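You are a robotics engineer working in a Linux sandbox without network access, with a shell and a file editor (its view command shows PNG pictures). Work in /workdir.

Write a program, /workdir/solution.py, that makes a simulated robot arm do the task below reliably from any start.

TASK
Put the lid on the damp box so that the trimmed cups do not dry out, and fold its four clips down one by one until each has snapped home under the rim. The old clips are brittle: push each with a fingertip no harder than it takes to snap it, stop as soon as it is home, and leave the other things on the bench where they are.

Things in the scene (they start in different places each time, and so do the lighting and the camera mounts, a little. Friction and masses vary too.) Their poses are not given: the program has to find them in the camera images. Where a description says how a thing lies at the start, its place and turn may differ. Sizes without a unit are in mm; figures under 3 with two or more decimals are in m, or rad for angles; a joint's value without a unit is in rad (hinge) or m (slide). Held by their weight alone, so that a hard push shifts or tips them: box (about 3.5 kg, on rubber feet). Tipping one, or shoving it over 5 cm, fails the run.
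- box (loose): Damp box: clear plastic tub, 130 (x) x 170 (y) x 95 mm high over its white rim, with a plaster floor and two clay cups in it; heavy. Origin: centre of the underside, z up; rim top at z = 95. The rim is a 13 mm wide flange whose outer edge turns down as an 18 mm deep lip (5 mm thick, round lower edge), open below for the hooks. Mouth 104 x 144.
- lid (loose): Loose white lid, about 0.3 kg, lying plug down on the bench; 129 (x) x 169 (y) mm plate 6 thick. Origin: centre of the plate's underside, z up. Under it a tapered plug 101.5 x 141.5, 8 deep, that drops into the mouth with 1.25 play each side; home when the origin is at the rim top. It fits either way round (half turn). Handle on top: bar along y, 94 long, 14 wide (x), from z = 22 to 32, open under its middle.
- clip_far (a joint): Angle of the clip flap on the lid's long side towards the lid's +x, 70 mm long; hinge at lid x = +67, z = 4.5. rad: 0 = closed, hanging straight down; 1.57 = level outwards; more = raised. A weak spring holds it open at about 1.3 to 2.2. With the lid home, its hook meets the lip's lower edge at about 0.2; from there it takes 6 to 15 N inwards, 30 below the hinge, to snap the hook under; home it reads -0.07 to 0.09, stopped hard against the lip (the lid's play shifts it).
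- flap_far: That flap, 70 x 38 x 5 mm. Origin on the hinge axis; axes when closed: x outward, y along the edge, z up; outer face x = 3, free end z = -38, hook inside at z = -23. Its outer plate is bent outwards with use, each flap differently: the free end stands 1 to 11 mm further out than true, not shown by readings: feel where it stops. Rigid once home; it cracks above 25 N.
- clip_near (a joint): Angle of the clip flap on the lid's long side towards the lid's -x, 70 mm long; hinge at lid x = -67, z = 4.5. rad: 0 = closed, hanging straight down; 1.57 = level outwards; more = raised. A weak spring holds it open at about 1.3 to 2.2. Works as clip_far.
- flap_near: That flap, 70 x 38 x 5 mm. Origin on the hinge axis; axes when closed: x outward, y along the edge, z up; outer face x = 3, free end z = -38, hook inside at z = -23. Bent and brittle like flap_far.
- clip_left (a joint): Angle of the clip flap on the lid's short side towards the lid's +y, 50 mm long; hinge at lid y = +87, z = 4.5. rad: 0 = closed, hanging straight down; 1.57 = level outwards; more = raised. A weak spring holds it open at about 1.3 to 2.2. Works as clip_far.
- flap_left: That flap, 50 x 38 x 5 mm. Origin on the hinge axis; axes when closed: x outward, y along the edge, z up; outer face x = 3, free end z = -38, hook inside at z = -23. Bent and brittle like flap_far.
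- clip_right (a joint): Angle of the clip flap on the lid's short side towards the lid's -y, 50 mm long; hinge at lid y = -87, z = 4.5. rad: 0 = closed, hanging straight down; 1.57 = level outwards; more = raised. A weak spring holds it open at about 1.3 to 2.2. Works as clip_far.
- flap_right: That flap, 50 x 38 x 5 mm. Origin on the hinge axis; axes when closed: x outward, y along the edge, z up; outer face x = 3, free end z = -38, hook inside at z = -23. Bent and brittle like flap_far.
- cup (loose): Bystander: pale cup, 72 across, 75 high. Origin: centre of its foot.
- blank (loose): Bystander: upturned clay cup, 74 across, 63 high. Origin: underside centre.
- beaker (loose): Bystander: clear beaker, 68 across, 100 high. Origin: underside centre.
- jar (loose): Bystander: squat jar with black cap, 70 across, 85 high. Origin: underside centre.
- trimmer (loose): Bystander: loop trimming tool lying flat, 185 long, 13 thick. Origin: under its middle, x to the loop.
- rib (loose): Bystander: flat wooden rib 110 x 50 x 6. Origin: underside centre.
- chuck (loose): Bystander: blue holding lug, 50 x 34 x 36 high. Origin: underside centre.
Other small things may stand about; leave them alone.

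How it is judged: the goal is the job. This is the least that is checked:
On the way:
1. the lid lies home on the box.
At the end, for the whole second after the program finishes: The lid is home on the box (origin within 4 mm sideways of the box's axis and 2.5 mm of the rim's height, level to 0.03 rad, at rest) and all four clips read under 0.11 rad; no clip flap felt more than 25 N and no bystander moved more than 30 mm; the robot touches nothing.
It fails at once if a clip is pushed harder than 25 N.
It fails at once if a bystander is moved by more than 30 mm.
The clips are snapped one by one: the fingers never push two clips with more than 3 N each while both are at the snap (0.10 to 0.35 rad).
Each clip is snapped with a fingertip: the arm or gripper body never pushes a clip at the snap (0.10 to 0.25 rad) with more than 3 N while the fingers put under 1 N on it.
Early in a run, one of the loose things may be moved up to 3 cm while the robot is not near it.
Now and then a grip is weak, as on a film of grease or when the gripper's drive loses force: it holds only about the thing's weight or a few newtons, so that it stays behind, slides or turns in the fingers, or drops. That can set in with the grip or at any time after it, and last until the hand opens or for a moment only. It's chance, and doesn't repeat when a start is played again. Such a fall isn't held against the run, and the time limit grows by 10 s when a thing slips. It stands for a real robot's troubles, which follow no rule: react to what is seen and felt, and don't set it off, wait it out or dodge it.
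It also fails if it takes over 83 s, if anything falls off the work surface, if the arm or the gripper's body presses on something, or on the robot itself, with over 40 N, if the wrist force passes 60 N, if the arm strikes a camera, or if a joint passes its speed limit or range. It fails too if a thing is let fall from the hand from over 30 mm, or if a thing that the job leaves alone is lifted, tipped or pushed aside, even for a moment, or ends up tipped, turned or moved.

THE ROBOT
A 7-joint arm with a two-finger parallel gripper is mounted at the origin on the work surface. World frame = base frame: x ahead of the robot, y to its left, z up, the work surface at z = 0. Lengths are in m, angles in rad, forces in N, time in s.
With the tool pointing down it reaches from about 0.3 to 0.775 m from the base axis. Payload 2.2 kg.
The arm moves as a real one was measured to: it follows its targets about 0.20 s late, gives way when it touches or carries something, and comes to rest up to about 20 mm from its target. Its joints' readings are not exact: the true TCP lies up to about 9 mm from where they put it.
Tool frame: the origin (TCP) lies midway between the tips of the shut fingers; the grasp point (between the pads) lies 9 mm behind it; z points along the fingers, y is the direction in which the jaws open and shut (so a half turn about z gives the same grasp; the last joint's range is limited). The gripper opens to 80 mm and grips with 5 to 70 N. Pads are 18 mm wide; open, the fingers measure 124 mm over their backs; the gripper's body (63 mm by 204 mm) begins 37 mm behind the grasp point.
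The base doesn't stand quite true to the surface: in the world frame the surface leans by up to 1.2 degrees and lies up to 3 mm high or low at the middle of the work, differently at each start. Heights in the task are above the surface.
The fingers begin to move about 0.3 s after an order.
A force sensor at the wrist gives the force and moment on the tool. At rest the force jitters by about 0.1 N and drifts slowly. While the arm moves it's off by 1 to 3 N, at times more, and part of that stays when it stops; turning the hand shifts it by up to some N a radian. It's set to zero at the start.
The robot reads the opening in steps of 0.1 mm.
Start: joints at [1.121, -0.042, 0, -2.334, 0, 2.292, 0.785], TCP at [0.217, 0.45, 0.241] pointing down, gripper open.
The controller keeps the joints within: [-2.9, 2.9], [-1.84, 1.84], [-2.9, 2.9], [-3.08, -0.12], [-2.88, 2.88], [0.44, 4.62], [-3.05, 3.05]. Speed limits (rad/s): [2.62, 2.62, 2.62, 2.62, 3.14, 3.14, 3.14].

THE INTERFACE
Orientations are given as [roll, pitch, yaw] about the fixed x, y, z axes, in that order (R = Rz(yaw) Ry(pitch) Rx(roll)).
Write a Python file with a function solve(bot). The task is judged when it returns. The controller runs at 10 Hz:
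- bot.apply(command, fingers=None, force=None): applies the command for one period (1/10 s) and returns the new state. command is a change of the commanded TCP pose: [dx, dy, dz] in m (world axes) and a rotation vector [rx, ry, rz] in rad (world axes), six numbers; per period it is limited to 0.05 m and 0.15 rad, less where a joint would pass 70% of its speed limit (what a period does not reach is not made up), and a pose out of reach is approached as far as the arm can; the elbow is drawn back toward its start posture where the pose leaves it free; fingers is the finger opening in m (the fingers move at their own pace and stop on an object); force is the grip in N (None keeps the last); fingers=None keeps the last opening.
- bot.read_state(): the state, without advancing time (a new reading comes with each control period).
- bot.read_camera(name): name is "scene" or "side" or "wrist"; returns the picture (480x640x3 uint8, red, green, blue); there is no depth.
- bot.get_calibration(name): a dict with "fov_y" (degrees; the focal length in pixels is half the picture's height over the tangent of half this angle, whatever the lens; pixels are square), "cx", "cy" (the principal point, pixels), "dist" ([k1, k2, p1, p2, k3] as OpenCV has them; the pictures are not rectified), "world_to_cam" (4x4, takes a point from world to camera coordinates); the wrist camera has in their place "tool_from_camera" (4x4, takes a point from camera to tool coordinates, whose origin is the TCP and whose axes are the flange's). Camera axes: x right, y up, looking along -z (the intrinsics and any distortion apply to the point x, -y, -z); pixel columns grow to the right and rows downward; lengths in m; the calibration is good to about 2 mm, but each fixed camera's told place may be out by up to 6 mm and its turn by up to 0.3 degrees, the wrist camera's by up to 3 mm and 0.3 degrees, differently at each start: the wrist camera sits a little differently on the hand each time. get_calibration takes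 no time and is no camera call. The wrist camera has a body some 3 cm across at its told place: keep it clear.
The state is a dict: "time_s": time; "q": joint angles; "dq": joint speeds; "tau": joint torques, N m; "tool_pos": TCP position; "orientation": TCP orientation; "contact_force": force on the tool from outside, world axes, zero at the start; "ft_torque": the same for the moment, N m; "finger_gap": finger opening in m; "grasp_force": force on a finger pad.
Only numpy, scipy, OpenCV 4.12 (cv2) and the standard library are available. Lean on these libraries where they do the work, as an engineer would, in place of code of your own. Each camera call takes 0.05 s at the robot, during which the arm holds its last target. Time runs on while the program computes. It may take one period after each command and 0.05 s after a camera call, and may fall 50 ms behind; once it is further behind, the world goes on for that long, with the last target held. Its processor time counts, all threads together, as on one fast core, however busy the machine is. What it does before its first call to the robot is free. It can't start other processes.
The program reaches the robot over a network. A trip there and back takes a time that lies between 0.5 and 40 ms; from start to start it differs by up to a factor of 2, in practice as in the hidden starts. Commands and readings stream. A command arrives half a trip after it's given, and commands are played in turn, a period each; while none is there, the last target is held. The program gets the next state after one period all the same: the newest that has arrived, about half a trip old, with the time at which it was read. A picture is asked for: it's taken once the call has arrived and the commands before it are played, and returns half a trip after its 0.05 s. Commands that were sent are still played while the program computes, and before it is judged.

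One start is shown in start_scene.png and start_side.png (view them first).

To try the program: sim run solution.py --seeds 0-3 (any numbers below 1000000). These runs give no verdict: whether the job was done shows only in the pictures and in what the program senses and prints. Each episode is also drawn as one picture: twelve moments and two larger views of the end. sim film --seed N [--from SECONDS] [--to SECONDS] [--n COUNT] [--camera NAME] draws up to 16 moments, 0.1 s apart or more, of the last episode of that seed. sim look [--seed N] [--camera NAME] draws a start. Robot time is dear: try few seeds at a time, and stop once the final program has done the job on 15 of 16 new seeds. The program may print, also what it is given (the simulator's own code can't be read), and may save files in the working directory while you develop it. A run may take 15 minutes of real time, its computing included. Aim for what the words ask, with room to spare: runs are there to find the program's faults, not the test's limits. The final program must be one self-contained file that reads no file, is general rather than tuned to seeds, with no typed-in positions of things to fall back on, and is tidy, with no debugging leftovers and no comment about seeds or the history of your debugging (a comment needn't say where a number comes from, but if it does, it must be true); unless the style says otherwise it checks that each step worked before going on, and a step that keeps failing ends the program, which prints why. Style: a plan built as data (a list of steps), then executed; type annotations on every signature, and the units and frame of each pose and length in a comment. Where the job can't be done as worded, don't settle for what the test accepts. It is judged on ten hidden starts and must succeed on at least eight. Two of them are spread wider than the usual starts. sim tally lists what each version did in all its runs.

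View /workdir/start_scene.png

View /workdir/start_side.png

```bash
cd /workdir; ls -la; sim --help; sim run --help; sim look --help; sim film --help; nproc; python3 -V
```

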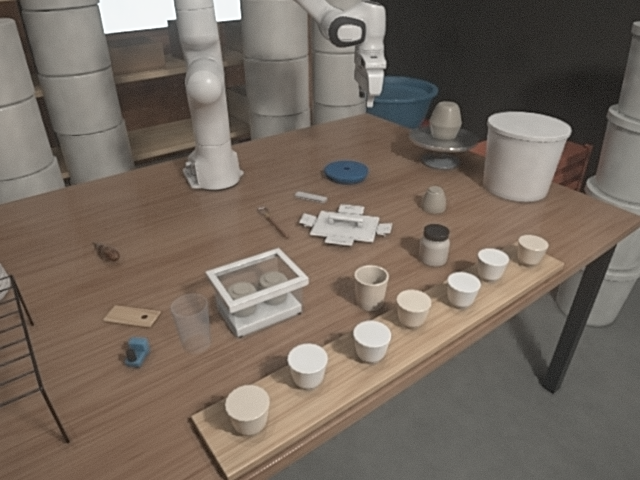

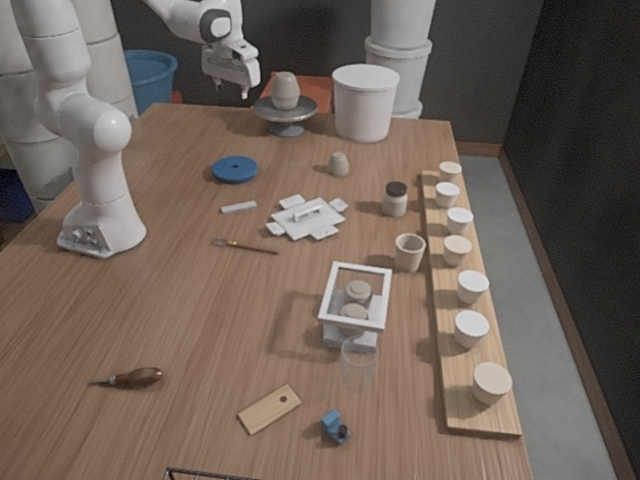

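```text
total 868
drwxr-xr-x  3 agent agent   4096 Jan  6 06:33 .
drwxr-xr-x 23 root  root    4096 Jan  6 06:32 ..
drwxr-xr-x  2 agent agent   4096 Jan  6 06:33 pics
-rw-r--r--  1 agent agent 433299 Jan  1  1970 start_scene.png
-rw-r--r--  1 agent agent 438536 Jan  1  1970 start_side.png
usage: sim [-h] {run,look,film,tally} ...

positional arguments:
  {run,look,film,tally}

options:
  -h, --help            show this help message and exit
usage: sim run [-h] [--seeds SEEDS] [--film] program

positional arguments:
  program

options:
  -h, --help     show this help message and exit
  --seeds SEEDS
  --film
usage: sim look [-h] [--seed SEED] [--camera CAMERA]

options:
  -h, --help       show this help message and exit
  --seed SEED
  --camera CAMERA
usage: sim film [-h] [--seed SEED] [--from START] [--to STOP] [--n N]
                [--camera CAMERA]

options:
  -h, --help       show this help message and exit
  --seed SEED
  --from START
  --to STOP
  --n N
  --camera CAMERA
4
Python 3.13.15
```

```bash
cd /workdir; for s in 0 1 2 3 4 5 6 7; do sim look --seed $s; done; sim look --seed 0 --camera wrist; ls pics; sim tally; python3 -c "import matplotlib; print('mpl')"; pip list 2>/dev/null
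```

```text
picture: /workdir/pics/look_1.png
picture: /workdir/pics/look_2.png
picture: /workdir/pics/look_3.png
picture: /workdir/pics/look_4.png
picture: /workdir/pics/look_5.png
picture: /workdir/pics/look_6.png
picture: /workdir/pics/look_7.png
picture: /workdir/pics/look_8.png
picture: /workdir/pics/look_9.png
look_1.png
look_2.png
look_3.png
look_4.png
look_5.png
look_6.png
look_7.png
look_8.png
look_9.png
no runs yet
Traceback (most recent call last):
  File "<string>", line 1, in <module>
    import matplotlib; print('mpl')
    ^^^^^^^^^^^^^^^^^
ModuleNotFoundError: No module named 'matplotlib'
```

```bash
cd /workdir; python3 -c "
import cv2,numpy as np
im=[cv2.imread(f'pics/look_{i}.png') for i in range(1,10)]
print([i.shape for i in im])
cv2.imwrite('pics/m.png',np.vstack([np.hstack(im[i:i+3]) for i in (0,3,6)]))"
```

View /workdir/pics/m.png

```text
[(480, 640, 3), (480, 640, 3), (480, 640, 3), (480, 640, 3), (480, 640, 3), (480, 640, 3), (480, 640, 3), (480, 640, 3), (480, 640, 3)]
```

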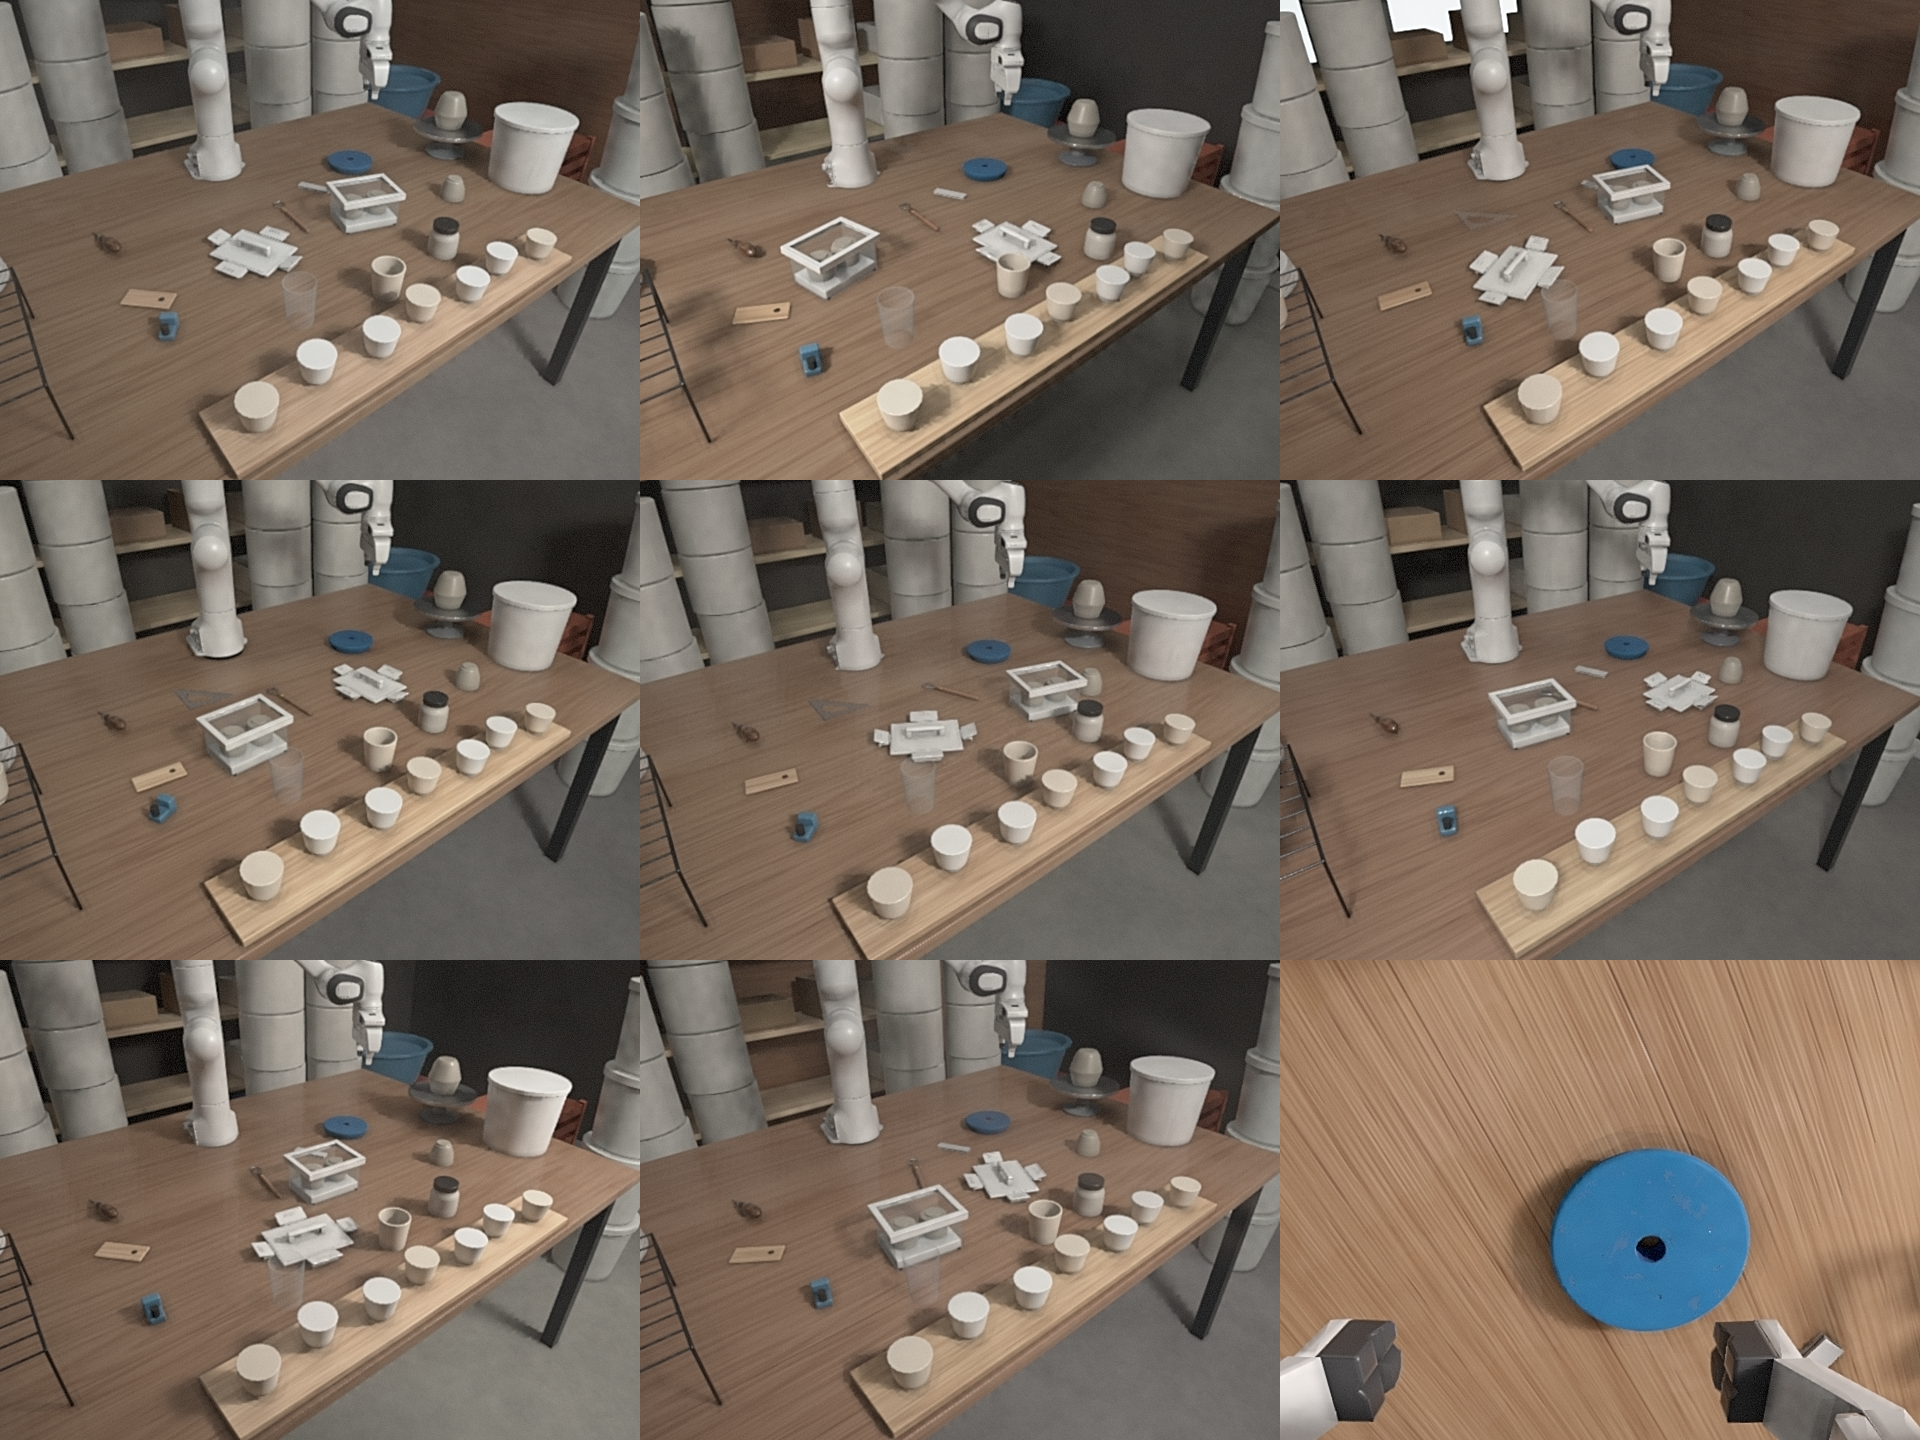

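```bash
mkdir -p /workdir/dev/data; cd /workdir; cat > dev/probe1.py <<'E'
import numpy as np, pickle, time, os
from scipy.spatial.transform import Rotation as Ro
def solve(bot):
    D={'cal':{n:bot.get_calibration(n) for n in('scene','side','wrist')},'shots':[],'log':[]}
    s=bot.read_state(); print(s); print(D['cal'])
    p=np.array(s['tool_pos']);R=Ro.from_euler('xyz',s['orientation'])
    st={'p':p,'R':R}
    def shot(names):
        for n in names:
            D['shots'].append((n,bot.read_camera(n),bot.read_state()))
    def step(dp,dr,**k):
        s=bot.apply(list(dp)+list(dr),**k); st['p']=st['p']+dp; st['R']=Ro.from_rotvec(dr)*st['R']
        D['log'].append((st['p'].copy(),st['R'].as_rotvec(),s)); return s
    def go(p,yaw,T,hold=10,**k):
        R1=Ro.from_euler('xyz',[np.pi,0,yaw]); dp=np.array(p)-st['p']; dr=(R1*st['R'].inv()).as_rotvec()
        n=int(T*10); u=np.linspace(0,1,n+1); u=3*u**2-2*u**3
        for d in np.diff(u): step(dp*d,dr*d,**k)
        for i in range(hold): s=step(np.zeros(3),np.zeros(3))
        print(np.round(p,3),np.round((np.array(s['tool_pos'])-p)*1e3,1),np.round((Ro.from_euler('xyz',s['orientation'])*R1.inv()).as_rotvec(),4),np.round(s['contact_force'],2),np.round(s['q'],2))
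    shot(['scene','side','wrist'])
    go([.48,.17,.30],0,1.8); shot(['wrist','scene','side'])
    go([.48,.17,.20],0,1.0); shot(['wrist'])
    go([.48,-.15,.30],0,1.8); shot(['wrist','scene','side'])
    go([.48,-.15,.20],0,1.0,fingers=0.0); shot(['wrist'])
    go([.48,-.15,.20],1.2,1.5); shot(['wrist'])
    go([.48,-.15,.20],-1.2,2.5); shot(['wrist'])
    pickle.dump(D,open('/workdir/dev/data/p1_%d.pkl'%len(os.listdir('/workdir/dev/data')),'wb'))
E
time sim run dev/probe1.py --seeds 0-1; ls dev/data
```

```text
seed 0: ran (17.77 s)
  peaks (forces smoothed over 0.04 s; joint_speed as a share of its limit): {'wrist_N': 0.97, 'joint_speed': 0.46}
  printed:
    {'time_s': 0.0, 'q': array([ 1.12088389e+00, -3.91831061e-02,  1.30957115e-04, -2.33837180e+00,
           -4.29186287e-08,  2.29198702e+00,  7.85430736e-01]), 'dq': array([-6.82239505e-04,  2.05517302e-04, -5.15060744e-04,  5.96497562e-05,
            4.40150395e-04,  8.61268184e-04,  3.40559326e-05]), 'tau': array([ -0.17856248, -27.78380223,  -0.16374524,  21.41603375,
             0.45778692,   2.5318056 ,   0.06047961]), 'tool_pos': array([0.21649499, 0.44842763, 0.23810884]), 'orientation': array([3.14158725, 0.00720167, 1.12098101]), 'contact_force': array([0., 0., 0.]), 'ft_torque': array([-0.00135708, -0.00087781, -0.00204127]), 'grasp_force': 0.0, 'finger_gap': 0.08046}
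    {'scene': {'fov_y': 54.176003198610935, 'cx': 317.84065365247466, 'cy': 238.28012393637624, 'dist': array([-0.06293505,  0.        ,  0.        ,  0.        ,  0.        ]), 'world_to_cam': array([[ 0.59639885,  0.80260287,  0.01170658, -0.32454114],
           [-0.43830362,  0.31340774,  0.84241648,  0.20792388],
           [ 0.67245695, -0.50754726,  0.53869976, -1.53766359],
           [ 0.        ,  0.        ,  0.        ,  1.        ]])}, 'side': {'fov_y': 55.429279708126266, 'cx': 320.06300207572775, 'cy': 240.02195548469786, 'dist': array([-0.02186172,  0.        ,  0.        ,  0.        ,  0.        ]), 'world_to_cam': array([[ 0.9932743 ,  0.11552153,  0.00780679, -0.55664655],
           [-0.07820603,  0.61965217,  0.78097056,  0.0199357 ],
           [ 0.08538142, -0.77632852,  0.62451905, -1.22617945],
           [ 0.        ,  0.        ,  0.        ,  1.        ]])}, 'wrist': {'fov_y': 58.45749984119413, 'cx': 319.4583408583872, 'cy': 240.92604678387605, 'dist': array([-0.06966234,  0.        ,  0.        ,  0.        ,  0.        ]), 'tool_from_camera': array([[-1.75992302e-04,  9.51352060e-01,  3.08105869e-01,
             6.60752866e-02],
           [ 9.99998238e-01, -4.08345834e-04,  1.83207365e-03,
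             1.26756897e-02],
           [ 1.86876079e-03,  3.08105649e-01, -9.51350312e-01,
            -9.11673552e-02],
           [ 0.00000000e+00,  0.00000000e+00,  0.00000000e+00,
             1.00000000e+00]])}}
    [0.48 0.17 0.3 ] [-3.6 -1.  -3.4] [-0.002  -0.0114  0.0141] [ 1.4  -1.34 -0.24] [ 0.56 -0.11 -0.21 -2.26 -0.03  2.16  1.14]
    [0.48 0.17 0.2 ] [-2.2 -1.1 -1. ] [-0.022   0.0107  0.0028] [ 1.34 -1.49 -0.13] [ 0.45  0.06 -0.11 -2.33 -0.02  2.37  1.14]
    [ 0.48 -0.15  0.3 ] [-3.2  4.4 -3.3] [-0.0032 -0.0097 -0.012 ] [ 1.81 -1.23 -0.19] [-0.06 -0.13 -0.23 -2.28 -0.04  2.16  0.53]
    [ 0.48 -0.15  0.2 ] [-2.9  2.4 -0.9] [-0.0092  0.0206 -0.0073] [ 1.28 -1.49 -0.04] [-0.18  0.04 -0.12 -2.36 -0.01  2.38  0.51]
    [ 0.48 -0.15  0.2 ] [-2.9  2.5 -1. ] [-0.0034  0.0191 -0.0077] [-0.16  0.26 -0.02] [-0.25  0.04 -0.04 -2.36 -0.01  2.38 -0.7 ]
    [ 0.48 -0.15  0.2 ] [-2.8  2.5 -1. ] [0.0004 0.0176 0.0128] [ 0.66 -3.34  0.03] [-0.26  0.04 -0.04 -2.36 -0.    2.38  1.68]
seed 1: ran (17.87 s)
  peaks (forces smoothed over 0.04 s; joint_speed as a share of its limit): {'wrist_N': 0.95, 'joint_speed': 0.46}
  printed:
    {'time_s': 0.0, 'q': array([ 1.12090333e+00, -3.91099448e-02,  1.03689202e-04, -2.33835069e+00,
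            5.10902431e-06,  2.29204107e+00,  7.85391884e-01]), 'dq': array([-0.00062575,  0.00013066,  0.00096183,  0.00092572,  0.00051565,
            0.00078418,  0.00048359]), 'tau': array([ -0.44446495, -27.34382128,  -0.41797646,  21.66170291,
             0.50718844,   2.58049854,   0.05934889]), 'tool_pos': array([0.21650386, 0.44843854, 0.23808611]), 'orientation': array([3.14159245, 0.00719967, 1.12100866]), 'contact_force': array([0., 0., 0.]), 'ft_torque': array([ 0.00201434, -0.00460872,  0.00136354]), 'grasp_force': 0.0, 'finger_gap': 0.08046}
    {'scene': {'fov_y': 54.176003198610935, 'cx': 317.84065365247466, 'cy': 238.28012393637624, 'dist': array([-0.06293505,  0.        ,  0.        ,  0.        ,  0.        ]), 'world_to_cam': array([[ 0.61184139,  0.79097572, -0.00274176, -0.33956006],
           [-0.39891983,  0.31156487,  0.86243278,  0.191282  ],
           [ 0.68301763, -0.52657833,  0.50616418, -1.53348513],
           [ 0.        ,  0.        ,  0.        ,  1.        ]])}, 'side': {'fov_y': 55.429279708126266, 'cx': 320.06300207572775, 'cy': 240.02195548469786, 'dist': array([-0.02186172,  0.        ,  0.        ,  0.        ,  0.        ]), 'world_to_cam': array([[ 0.99491693,  0.09290168, -0.03885327, -0.55636856],
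           [-0.03011879,  0.64270768,  0.76551923, -0.00997732],
           [ 0.09608931, -0.76045783,  0.64223884, -1.22877559],
           [ 0.        ,  0.        ,  0.        ,  1.        ]])}, 'wrist': {'fov_y': 58.45749984119413, 'cx': 319.4583408583872, 'cy': 240.92604678387605, 'dist': array([-0.06966234,  0.        ,  0.        ,  0.        ,  0.        ]), 'tool_from_camera': array([[-1.75992302e-04,  9.51352060e-01,  3.08105869e-01,
             6.60756315e-02],
           [ 9.99998238e-01, -4.08345834e-04,  1.83207365e-03,
             1.26725947e-02],
           [ 1.86876079e-03,  3.08105649e-01, -9.51350312e-01,
            -9.11677910e-02],
           [ 0.00000000e+00,  0.00000000e+00,  0.00000000e+00,
             1.00000000e+00]])}}
    [0.48 0.17 0.3 ] [-3.6 -1.  -3.4] [-0.0019 -0.0113  0.0141] [-1.59  0.2  -0.09] [ 0.56 -0.11 -0.21 -2.26 -0.03  2.16  1.14]
    [0.48 0.17 0.2 ] [-2.2 -1.  -1. ] [-0.022   0.0107  0.0028] [-1.4  -0.16  0.07] [ 0.45  0.06 -0.11 -2.33 -0.02  2.37  1.14]
    [ 0.48 -0.15  0.3 ] [-3.3  4.4 -3.3] [-0.0031 -0.0097 -0.0121] [-1.18 -0.16  0.08] [-0.06 -0.13 -0.24 -2.28 -0.04  2.16  0.53]
    [ 0.48 -0.15  0.2 ] [-2.9  2.4 -0.9] [-0.0092  0.0206 -0.0073] [-1.3   0.05  0.33] [-0.18  0.04 -0.12 -2.36 -0.01  2.38  0.51]
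    [ 0.48 -0.15  0.2 ] [-2.8  2.4 -1. ] [-0.0035  0.0191 -0.0077] [0.08 0.13 0.1 ] [-0.25  0.04 -0.04 -2.36 -0.01  2.38 -0.7 ]
    [ 0.48 -0.15  0.2 ] [-2.8  2.5 -1. ] [0.0004 0.0176 0.0128] [-2.36  0.96  0.22] [-0.26  0.04 -0.04 -2.36 -0.    2.38  1.68]
seed 0 drawn, picture: /workdir/pics/film_2_0.png
seed 1 drawn, picture: /workdir/pics/film_2_1.png
2 run
p1_0.pkl
p1_1.pkl

real	0m33.181s
user	0m0.028s
sys	0m0.036s
```

```bash
cd /workdir; python3 -c "
import cv2,numpy as np,pickle
for k in (0,1):
  D=pickle.load(open(f'dev/data/p1_{k}.pkl','rb'))
  im=[s[1][:,:,::-1] for s in D['shots'] if s[0]=='wrist'][1:]
  cv2.imwrite(f'pics/m{k}.png',np.vstack([np.hstack(im[i:i+3]) for i in (0,3)]))
for p,r,s in D['log'][:80]: print(round(s['time_s'],2),np.round(p,4),np.round((s['tool_pos']-p)*1e3,1),np.round(s['contact_force'],2),np.round(s['ft_torque'],3))
"
```

View /workdir/pics/m0.png

View /workdir/pics/m1.png

View /workdir/pics/film_2_0.png

```text
0.31 [0.2189 0.446  0.2386] [-2.4  2.5 -0.6] [ 0.03  0.13 -0.08] [-0.006  0.001 -0.004]
0.41 [0.2255 0.4389 0.2402] [-8.9  9.5 -2.1] [-0.21  0.11  0.18] [0.01  0.016 0.004]
0.51 [0.236  0.4278 0.2427] [-17.5  19.4  -4.8] [-0.7   0.91  0.63] [0.042 0.065 0.013]
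0.61 [0.2498 0.4133 0.2459] [-24.7  29.7  -8.8] [-0.62  1.02 -0.53] [0.062 0.065 0.007]
0.71 [0.2662 0.3959 0.2498] [-29.6  38.8 -12.7] [-0.68  0.75 -1.18] [0.066 0.056 0.01 ]
0.81 [0.2848 0.3763 0.2541] [-32.6  45.8 -15.6] [-0.37  0.46 -0.01] [0.061 0.023 0.009]
0.91 [0.3051 0.3549 0.2589] [-34.8  50.6 -16.9] [-0.46  1.16 -0.85] [0.046 0.011 0.003]
1.01 [0.3264 0.3323 0.2639] [-36.3  53.3 -17.1] [-0.8  -0.25  0.35] [ 0.028 -0.     0.   ]
1.11 [0.3483 0.3092 0.269 ] [-37.2  54.4 -16.7] [-1.12  0.47 -0.46] [ 0.017 -0.014  0.002]
1.21 [0.3701 0.2861 0.2742] [-37.7  53.9 -16. ] [-0.26  0.15 -0.97] [ 0.001 -0.023 -0.   ]
1.31 [0.3914 0.2636 0.2792] [-37.8  52.1 -15.6] [-0.71  0.38  1.3 ] [ 0.002 -0.04   0.003]
1.41 [0.4117 0.2422 0.2839] [-38.3  48.3 -16.2] [ 0.06 -0.05 -0.25] [-0.034 -0.02   0.   ]
1.51 [0.4303 0.2225 0.2883] [-38.1  43.7 -16.4] [-0.88 -0.26  0.15] [-0.052 -0.013 -0.003]
1.61 [0.4467 0.2051 0.2922] [-36.7  38.7 -15.2] [-1.29  1.14 -1.25] [-0.054 -0.037 -0.012]
1.71 [0.4605 0.1906 0.2954] [-34.4  32.6 -12.2] [-1.31 -0.85 -0.47] [-0.067 -0.019 -0.011]
1.81 [0.471  0.1795 0.2979] [-30.5  25.6  -8.8] [-1.27  0.18  0.77] [-0.078 -0.016 -0.015]
1.91 [0.4777 0.1725 0.2994] [-24.5  17.7  -5.9] [-0.45 -0.34  0.93] [-0.09  -0.024 -0.014]
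2.01 [0.48 0.17 0.3 ] [-16.7   8.9  -3.9] [-0.66 -0.8  -0.2 ] [-0.083 -0.031 -0.007]
2.11 [0.48 0.17 0.3 ] [-9.5  1.8 -2.9] [-1.1  -0.22 -0.05] [-0.071 -0.026 -0.019]
2.21 [0.48 0.17 0.3 ] [-5.5 -1.4 -3. ] [-0.63 -0.15 -0.26] [-0.048 -0.024 -0.013]
2.31 [0.48 0.17 0.3 ] [-3.9 -2.  -3.5] [-0.99  0.05  0.11] [-0.023 -0.009 -0.007]
2.41 [0.48 0.17 0.3 ] [-3.7 -1.2 -3.8] [-1.24  0.11 -0.06] [-0.002  0.009 -0.006]
2.51 [0.48 0.17 0.3 ] [-3.8 -0.4 -3.9] [-1.57  0.47 -0.11] [ 0.006  0.013 -0.004]
2.61 [0.48 0.17 0.3 ] [-3.9 -0.2 -3.8] [-1.49  0.41 -0.1 ] [ 0.01   0.02  -0.006]
2.71 [0.48 0.17 0.3 ] [-3.8 -0.4 -3.7] [-1.45 -0.    0.07] [0.003 0.013 0.001]
2.81 [0.48 0.17 0.3 ] [-3.7 -0.7 -3.6] [-1.42  0.19 -0.04] [-0.005  0.013 -0.005]
2.91 [0.48 0.17 0.3 ] [-3.7 -0.9 -3.5] [-1.53  0.04 -0.15] [ 0.001  0.013 -0.003]
3.01 [0.48 0.17 0.3 ] [-3.6 -1.  -3.4] [-1.59  0.2  -0.09] [0.001 0.018 0.002]
3.33 [0.48   0.17   0.2972] [-3.6 -1.2 -0.7] [-1.53  0.18  0.01] [ 0.007  0.016 -0.007]
3.42 [0.48   0.17   0.2896] [-3.6 -1.2  6.6] [-1.38  0.36  0.17] [0.009 0.017 0.004]
3.52 [0.48   0.17   0.2784] [-3.7 -1.4 16.2] [-1.62  0.16  0.32] [ 0.019  0.005 -0.003]
3.62 [0.48   0.17   0.2648] [-3.9 -1.7 25.5] [-1.16 -0.19 -0.04] [ 0.01   0.015 -0.006]
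3.73 [0.48 0.17 0.25] [-3.3 -1.8 32. ] [-0.79  0.34  0.21] [ 0.024 -0.014 -0.008]
3.83 [0.48   0.17   0.2352] [-2.9 -1.6 34.3] [-1.08 -0.07 -0.03] [ 0.034 -0.014 -0.003]
3.92 [0.48   0.17   0.2216] [-2.8 -1.4 32.7] [-1.73 -0.05 -0.53] [ 0.033 -0.025 -0.006]
4.03 [0.48   0.17   0.2104] [-2.8 -1.3 28.3] [-2.23  0.13 -0.43] [ 0.041 -0.016 -0.007]
4.12 [0.48   0.17   0.2028] [-3.  -1.3 21.5] [-1.45 -0.32 -0.26] [ 0.034 -0.023 -0.014]
4.22 [0.48 0.17 0.2 ] [-3.1 -1.3 12.4] [-1.15 -0.25 -0.84] [ 0.043 -0.022 -0.002]
4.33 [0.48 0.17 0.2 ] [-3.  -1.3  4. ] [-1.4  -0.01 -0.6 ] [ 0.043 -0.019 -0.005]
4.42 [0.48 0.17 0.2 ] [-2.7 -1.3 -0.1] [-1.33 -0.42 -0.34] [ 0.037 -0.018 -0.009]
4.53 [0.48 0.17 0.2 ] [-2.4 -1.2 -1. ] [-1.11 -0.03 -0.21] [ 0.038 -0.01  -0.012]
4.62 [0.48 0.17 0.2 ] [-2.2 -1.2 -0.9] [-1.21 -0.2   0.08] [ 0.046 -0.029 -0.01 ]
4.72 [0.48 0.17 0.2 ] [-2.2 -1.2 -0.9] [-1.35 -0.18  0.03] [ 0.037 -0.018 -0.005]
4.83 [0.48 0.17 0.2 ] [-2.2 -1.2 -0.9] [-1.27  0.04 -0.1 ] [ 0.038 -0.018 -0.009]
4.92 [0.48 0.17 0.2 ] [-2.1 -1.1 -0.9] [-1.42 -0.06  0.04] [ 0.038 -0.015 -0.011]
5.03 [0.48 0.17 0.2 ] [-2.2 -1.1 -0.9] [-1.42 -0.13  0.02] [ 0.042 -0.023 -0.011]
5.12 [0.48 0.17 0.2 ] [-2.2 -1.1 -1. ] [-1.3  -0.17  0.18] [ 0.035 -0.021 -0.008]
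5.22 [0.48 0.17 0.2 ] [-2.2 -1.  -1. ] [-1.4  -0.16  0.07] [ 0.033 -0.03  -0.007]
5.41 [0.48   0.1671 0.2009] [-2.2  1.8 -1.9] [-1.4  -0.23  0.05] [ 0.039 -0.017 -0.011]
5.51 [0.48   0.159  0.2034] [-2.   9.5 -4.4] [-1.36  0.11  0.12] [ 0.056 -0.013 -0.003]
5.61 [0.48   0.1463 0.2074] [-1.3 20.1 -8.4] [-1.66  0.69 -0.01] [ 0.081 -0.003 -0.008]
5.71 [0.48   0.1296 0.2126] [  0.6  31.3 -13.3] [-1.61  0.57 -0.8 ] [ 0.099 -0.012 -0.011]
5.81 [0.48   0.1096 0.2189] [  3.3  41.1 -17.7] [-1.64  0.65 -0.55] [ 0.111 -0.01  -0.012]
5.91 [0.48   0.087  0.2259] [  6.1  48.4 -21.1] [-1.68  1.41 -0.65] [ 0.095 -0.027 -0.002]
6.01 [0.48   0.0625 0.2336] [  8.1  52.8 -23.3] [-1.35  0.51 -0.05] [ 0.063 -0.013 -0.006]
6.11 [0.48   0.0366 0.2417] [  9.1  55.5 -24.1] [-1.44  1.08 -0.12] [ 0.038 -0.014 -0.008]
6.21 [0.48 0.01 0.25] [  9.4  56.9 -24.1] [-1.38  0.51  0.36] [ 0.016 -0.012 -0.007]
6.31 [ 0.48   -0.0166  0.2583] [  9.1  57.3 -23.5] [-1.03 -0.07 -0.3 ] [ 0.007 -0.009 -0.005]
6.41 [ 0.48   -0.0425  0.2664] [  8.2  56.3 -22.9] [-0.81  0.53  0.7 ] [-0.003 -0.02  -0.003]
6.51 [ 0.48   -0.067   0.2741] [  5.9  54.2 -22.8] [-0.92 -0.47  0.01] [-0.024 -0.009 -0.002]
6.61 [ 0.48   -0.0896  0.2811] [  3.2  51.1 -22.6] [-1.74 -0.11 -0.68] [-0.035  0.025 -0.005]
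6.71 [ 0.48   -0.1096  0.2874] [  1.3  46.9 -21.4] [-2.47 -1.47  1.01] [-0.043  0.028 -0.007]
6.81 [ 0.48   -0.1263  0.2926] [  0.2  41.5 -19.3] [-1.49  0.15 -0.86] [-0.053  0.015 -0.003]
6.91 [ 0.48   -0.139   0.2966] [ -0.4  34.7 -16.7] [-1.91 -0.52 -0.29] [-0.066  0.031 -0.003]
7.01 [ 0.48   -0.1471  0.2991] [ -1.2  26.6 -13.2] [-1.76 -0.75 -0.07] [-0.075  0.029 -0.008]
7.11 [ 0.48 -0.15  0.3 ] [-2.  17.1 -9. ] [-1.64  0.21  0.47] [-0.077  0.031 -0.007]
7.21 [ 0.48 -0.15  0.3 ] [-2.7  8.9 -5.5] [-1.64 -0.76  0.  ] [-0.074  0.03  -0.009]
7.31 [ 0.48 -0.15  0.3 ] [-3.1  4.8 -3.8] [-1.58 -0.54  0.44] [-0.065  0.026 -0.005]
7.41 [ 0.48 -0.15  0.3 ] [-3.3  3.8 -3.4] [-1.47 -0.48  0.21] [-0.04   0.023 -0.017]
7.51 [ 0.48 -0.15  0.3 ] [-3.2  4.5 -3.3] [-1.66 -0.2   0.25] [-0.008  0.026 -0.01 ]
7.61 [ 0.48 -0.15  0.3 ] [-3.   5.2 -3.3] [-1.46  0.18  0.01] [-0.002  0.022 -0.005]
7.71 [ 0.48 -0.15  0.3 ] [-3.   5.3 -3.4] [-1.22  0.14  0.06] [-0.007  0.032 -0.003]
7.81 [ 0.48 -0.15  0.3 ] [-3.   5.1 -3.4] [-1.19  0.1   0.06] [-0.006  0.016 -0.008]
7.91 [ 0.48 -0.15  0.3 ] [-3.1  4.9 -3.4] [-1.14 -0.14  0.01] [-0.011  0.02  -0.005]
8.01 [ 0.48 -0.15  0.3 ] [-3.2  4.6 -3.3] [-1.3  -0.04  0.16] [-0.003  0.018 -0.012]
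8.11 [ 0.48 -0.15  0.3 ] [-3.3  4.4 -3.3] [-1.18 -0.16  0.08] [-0.     0.018 -0.007]
8.43 [ 0.48   -0.15    0.2972] [-3.4  4.1 -0.6] [-1.38 -0.26  0.13] [-0.002  0.019 -0.005]
8.53 [ 0.48   -0.15    0.2896] [-3.4  4.   6.8] [-1.37  0.03  0.18] [ 0.003  0.015 -0.008]
8.62 [ 0.48   -0.15    0.2784] [-3.6  3.9 16.4] [-1.17  0.11  0.53] [0.004 0.012 0.002]
8.72 [ 0.48   -0.15    0.2648] [-4.   3.6 25.7] [-1.28  0.07  0.37] [ 0.009  0.02  -0.007]
```

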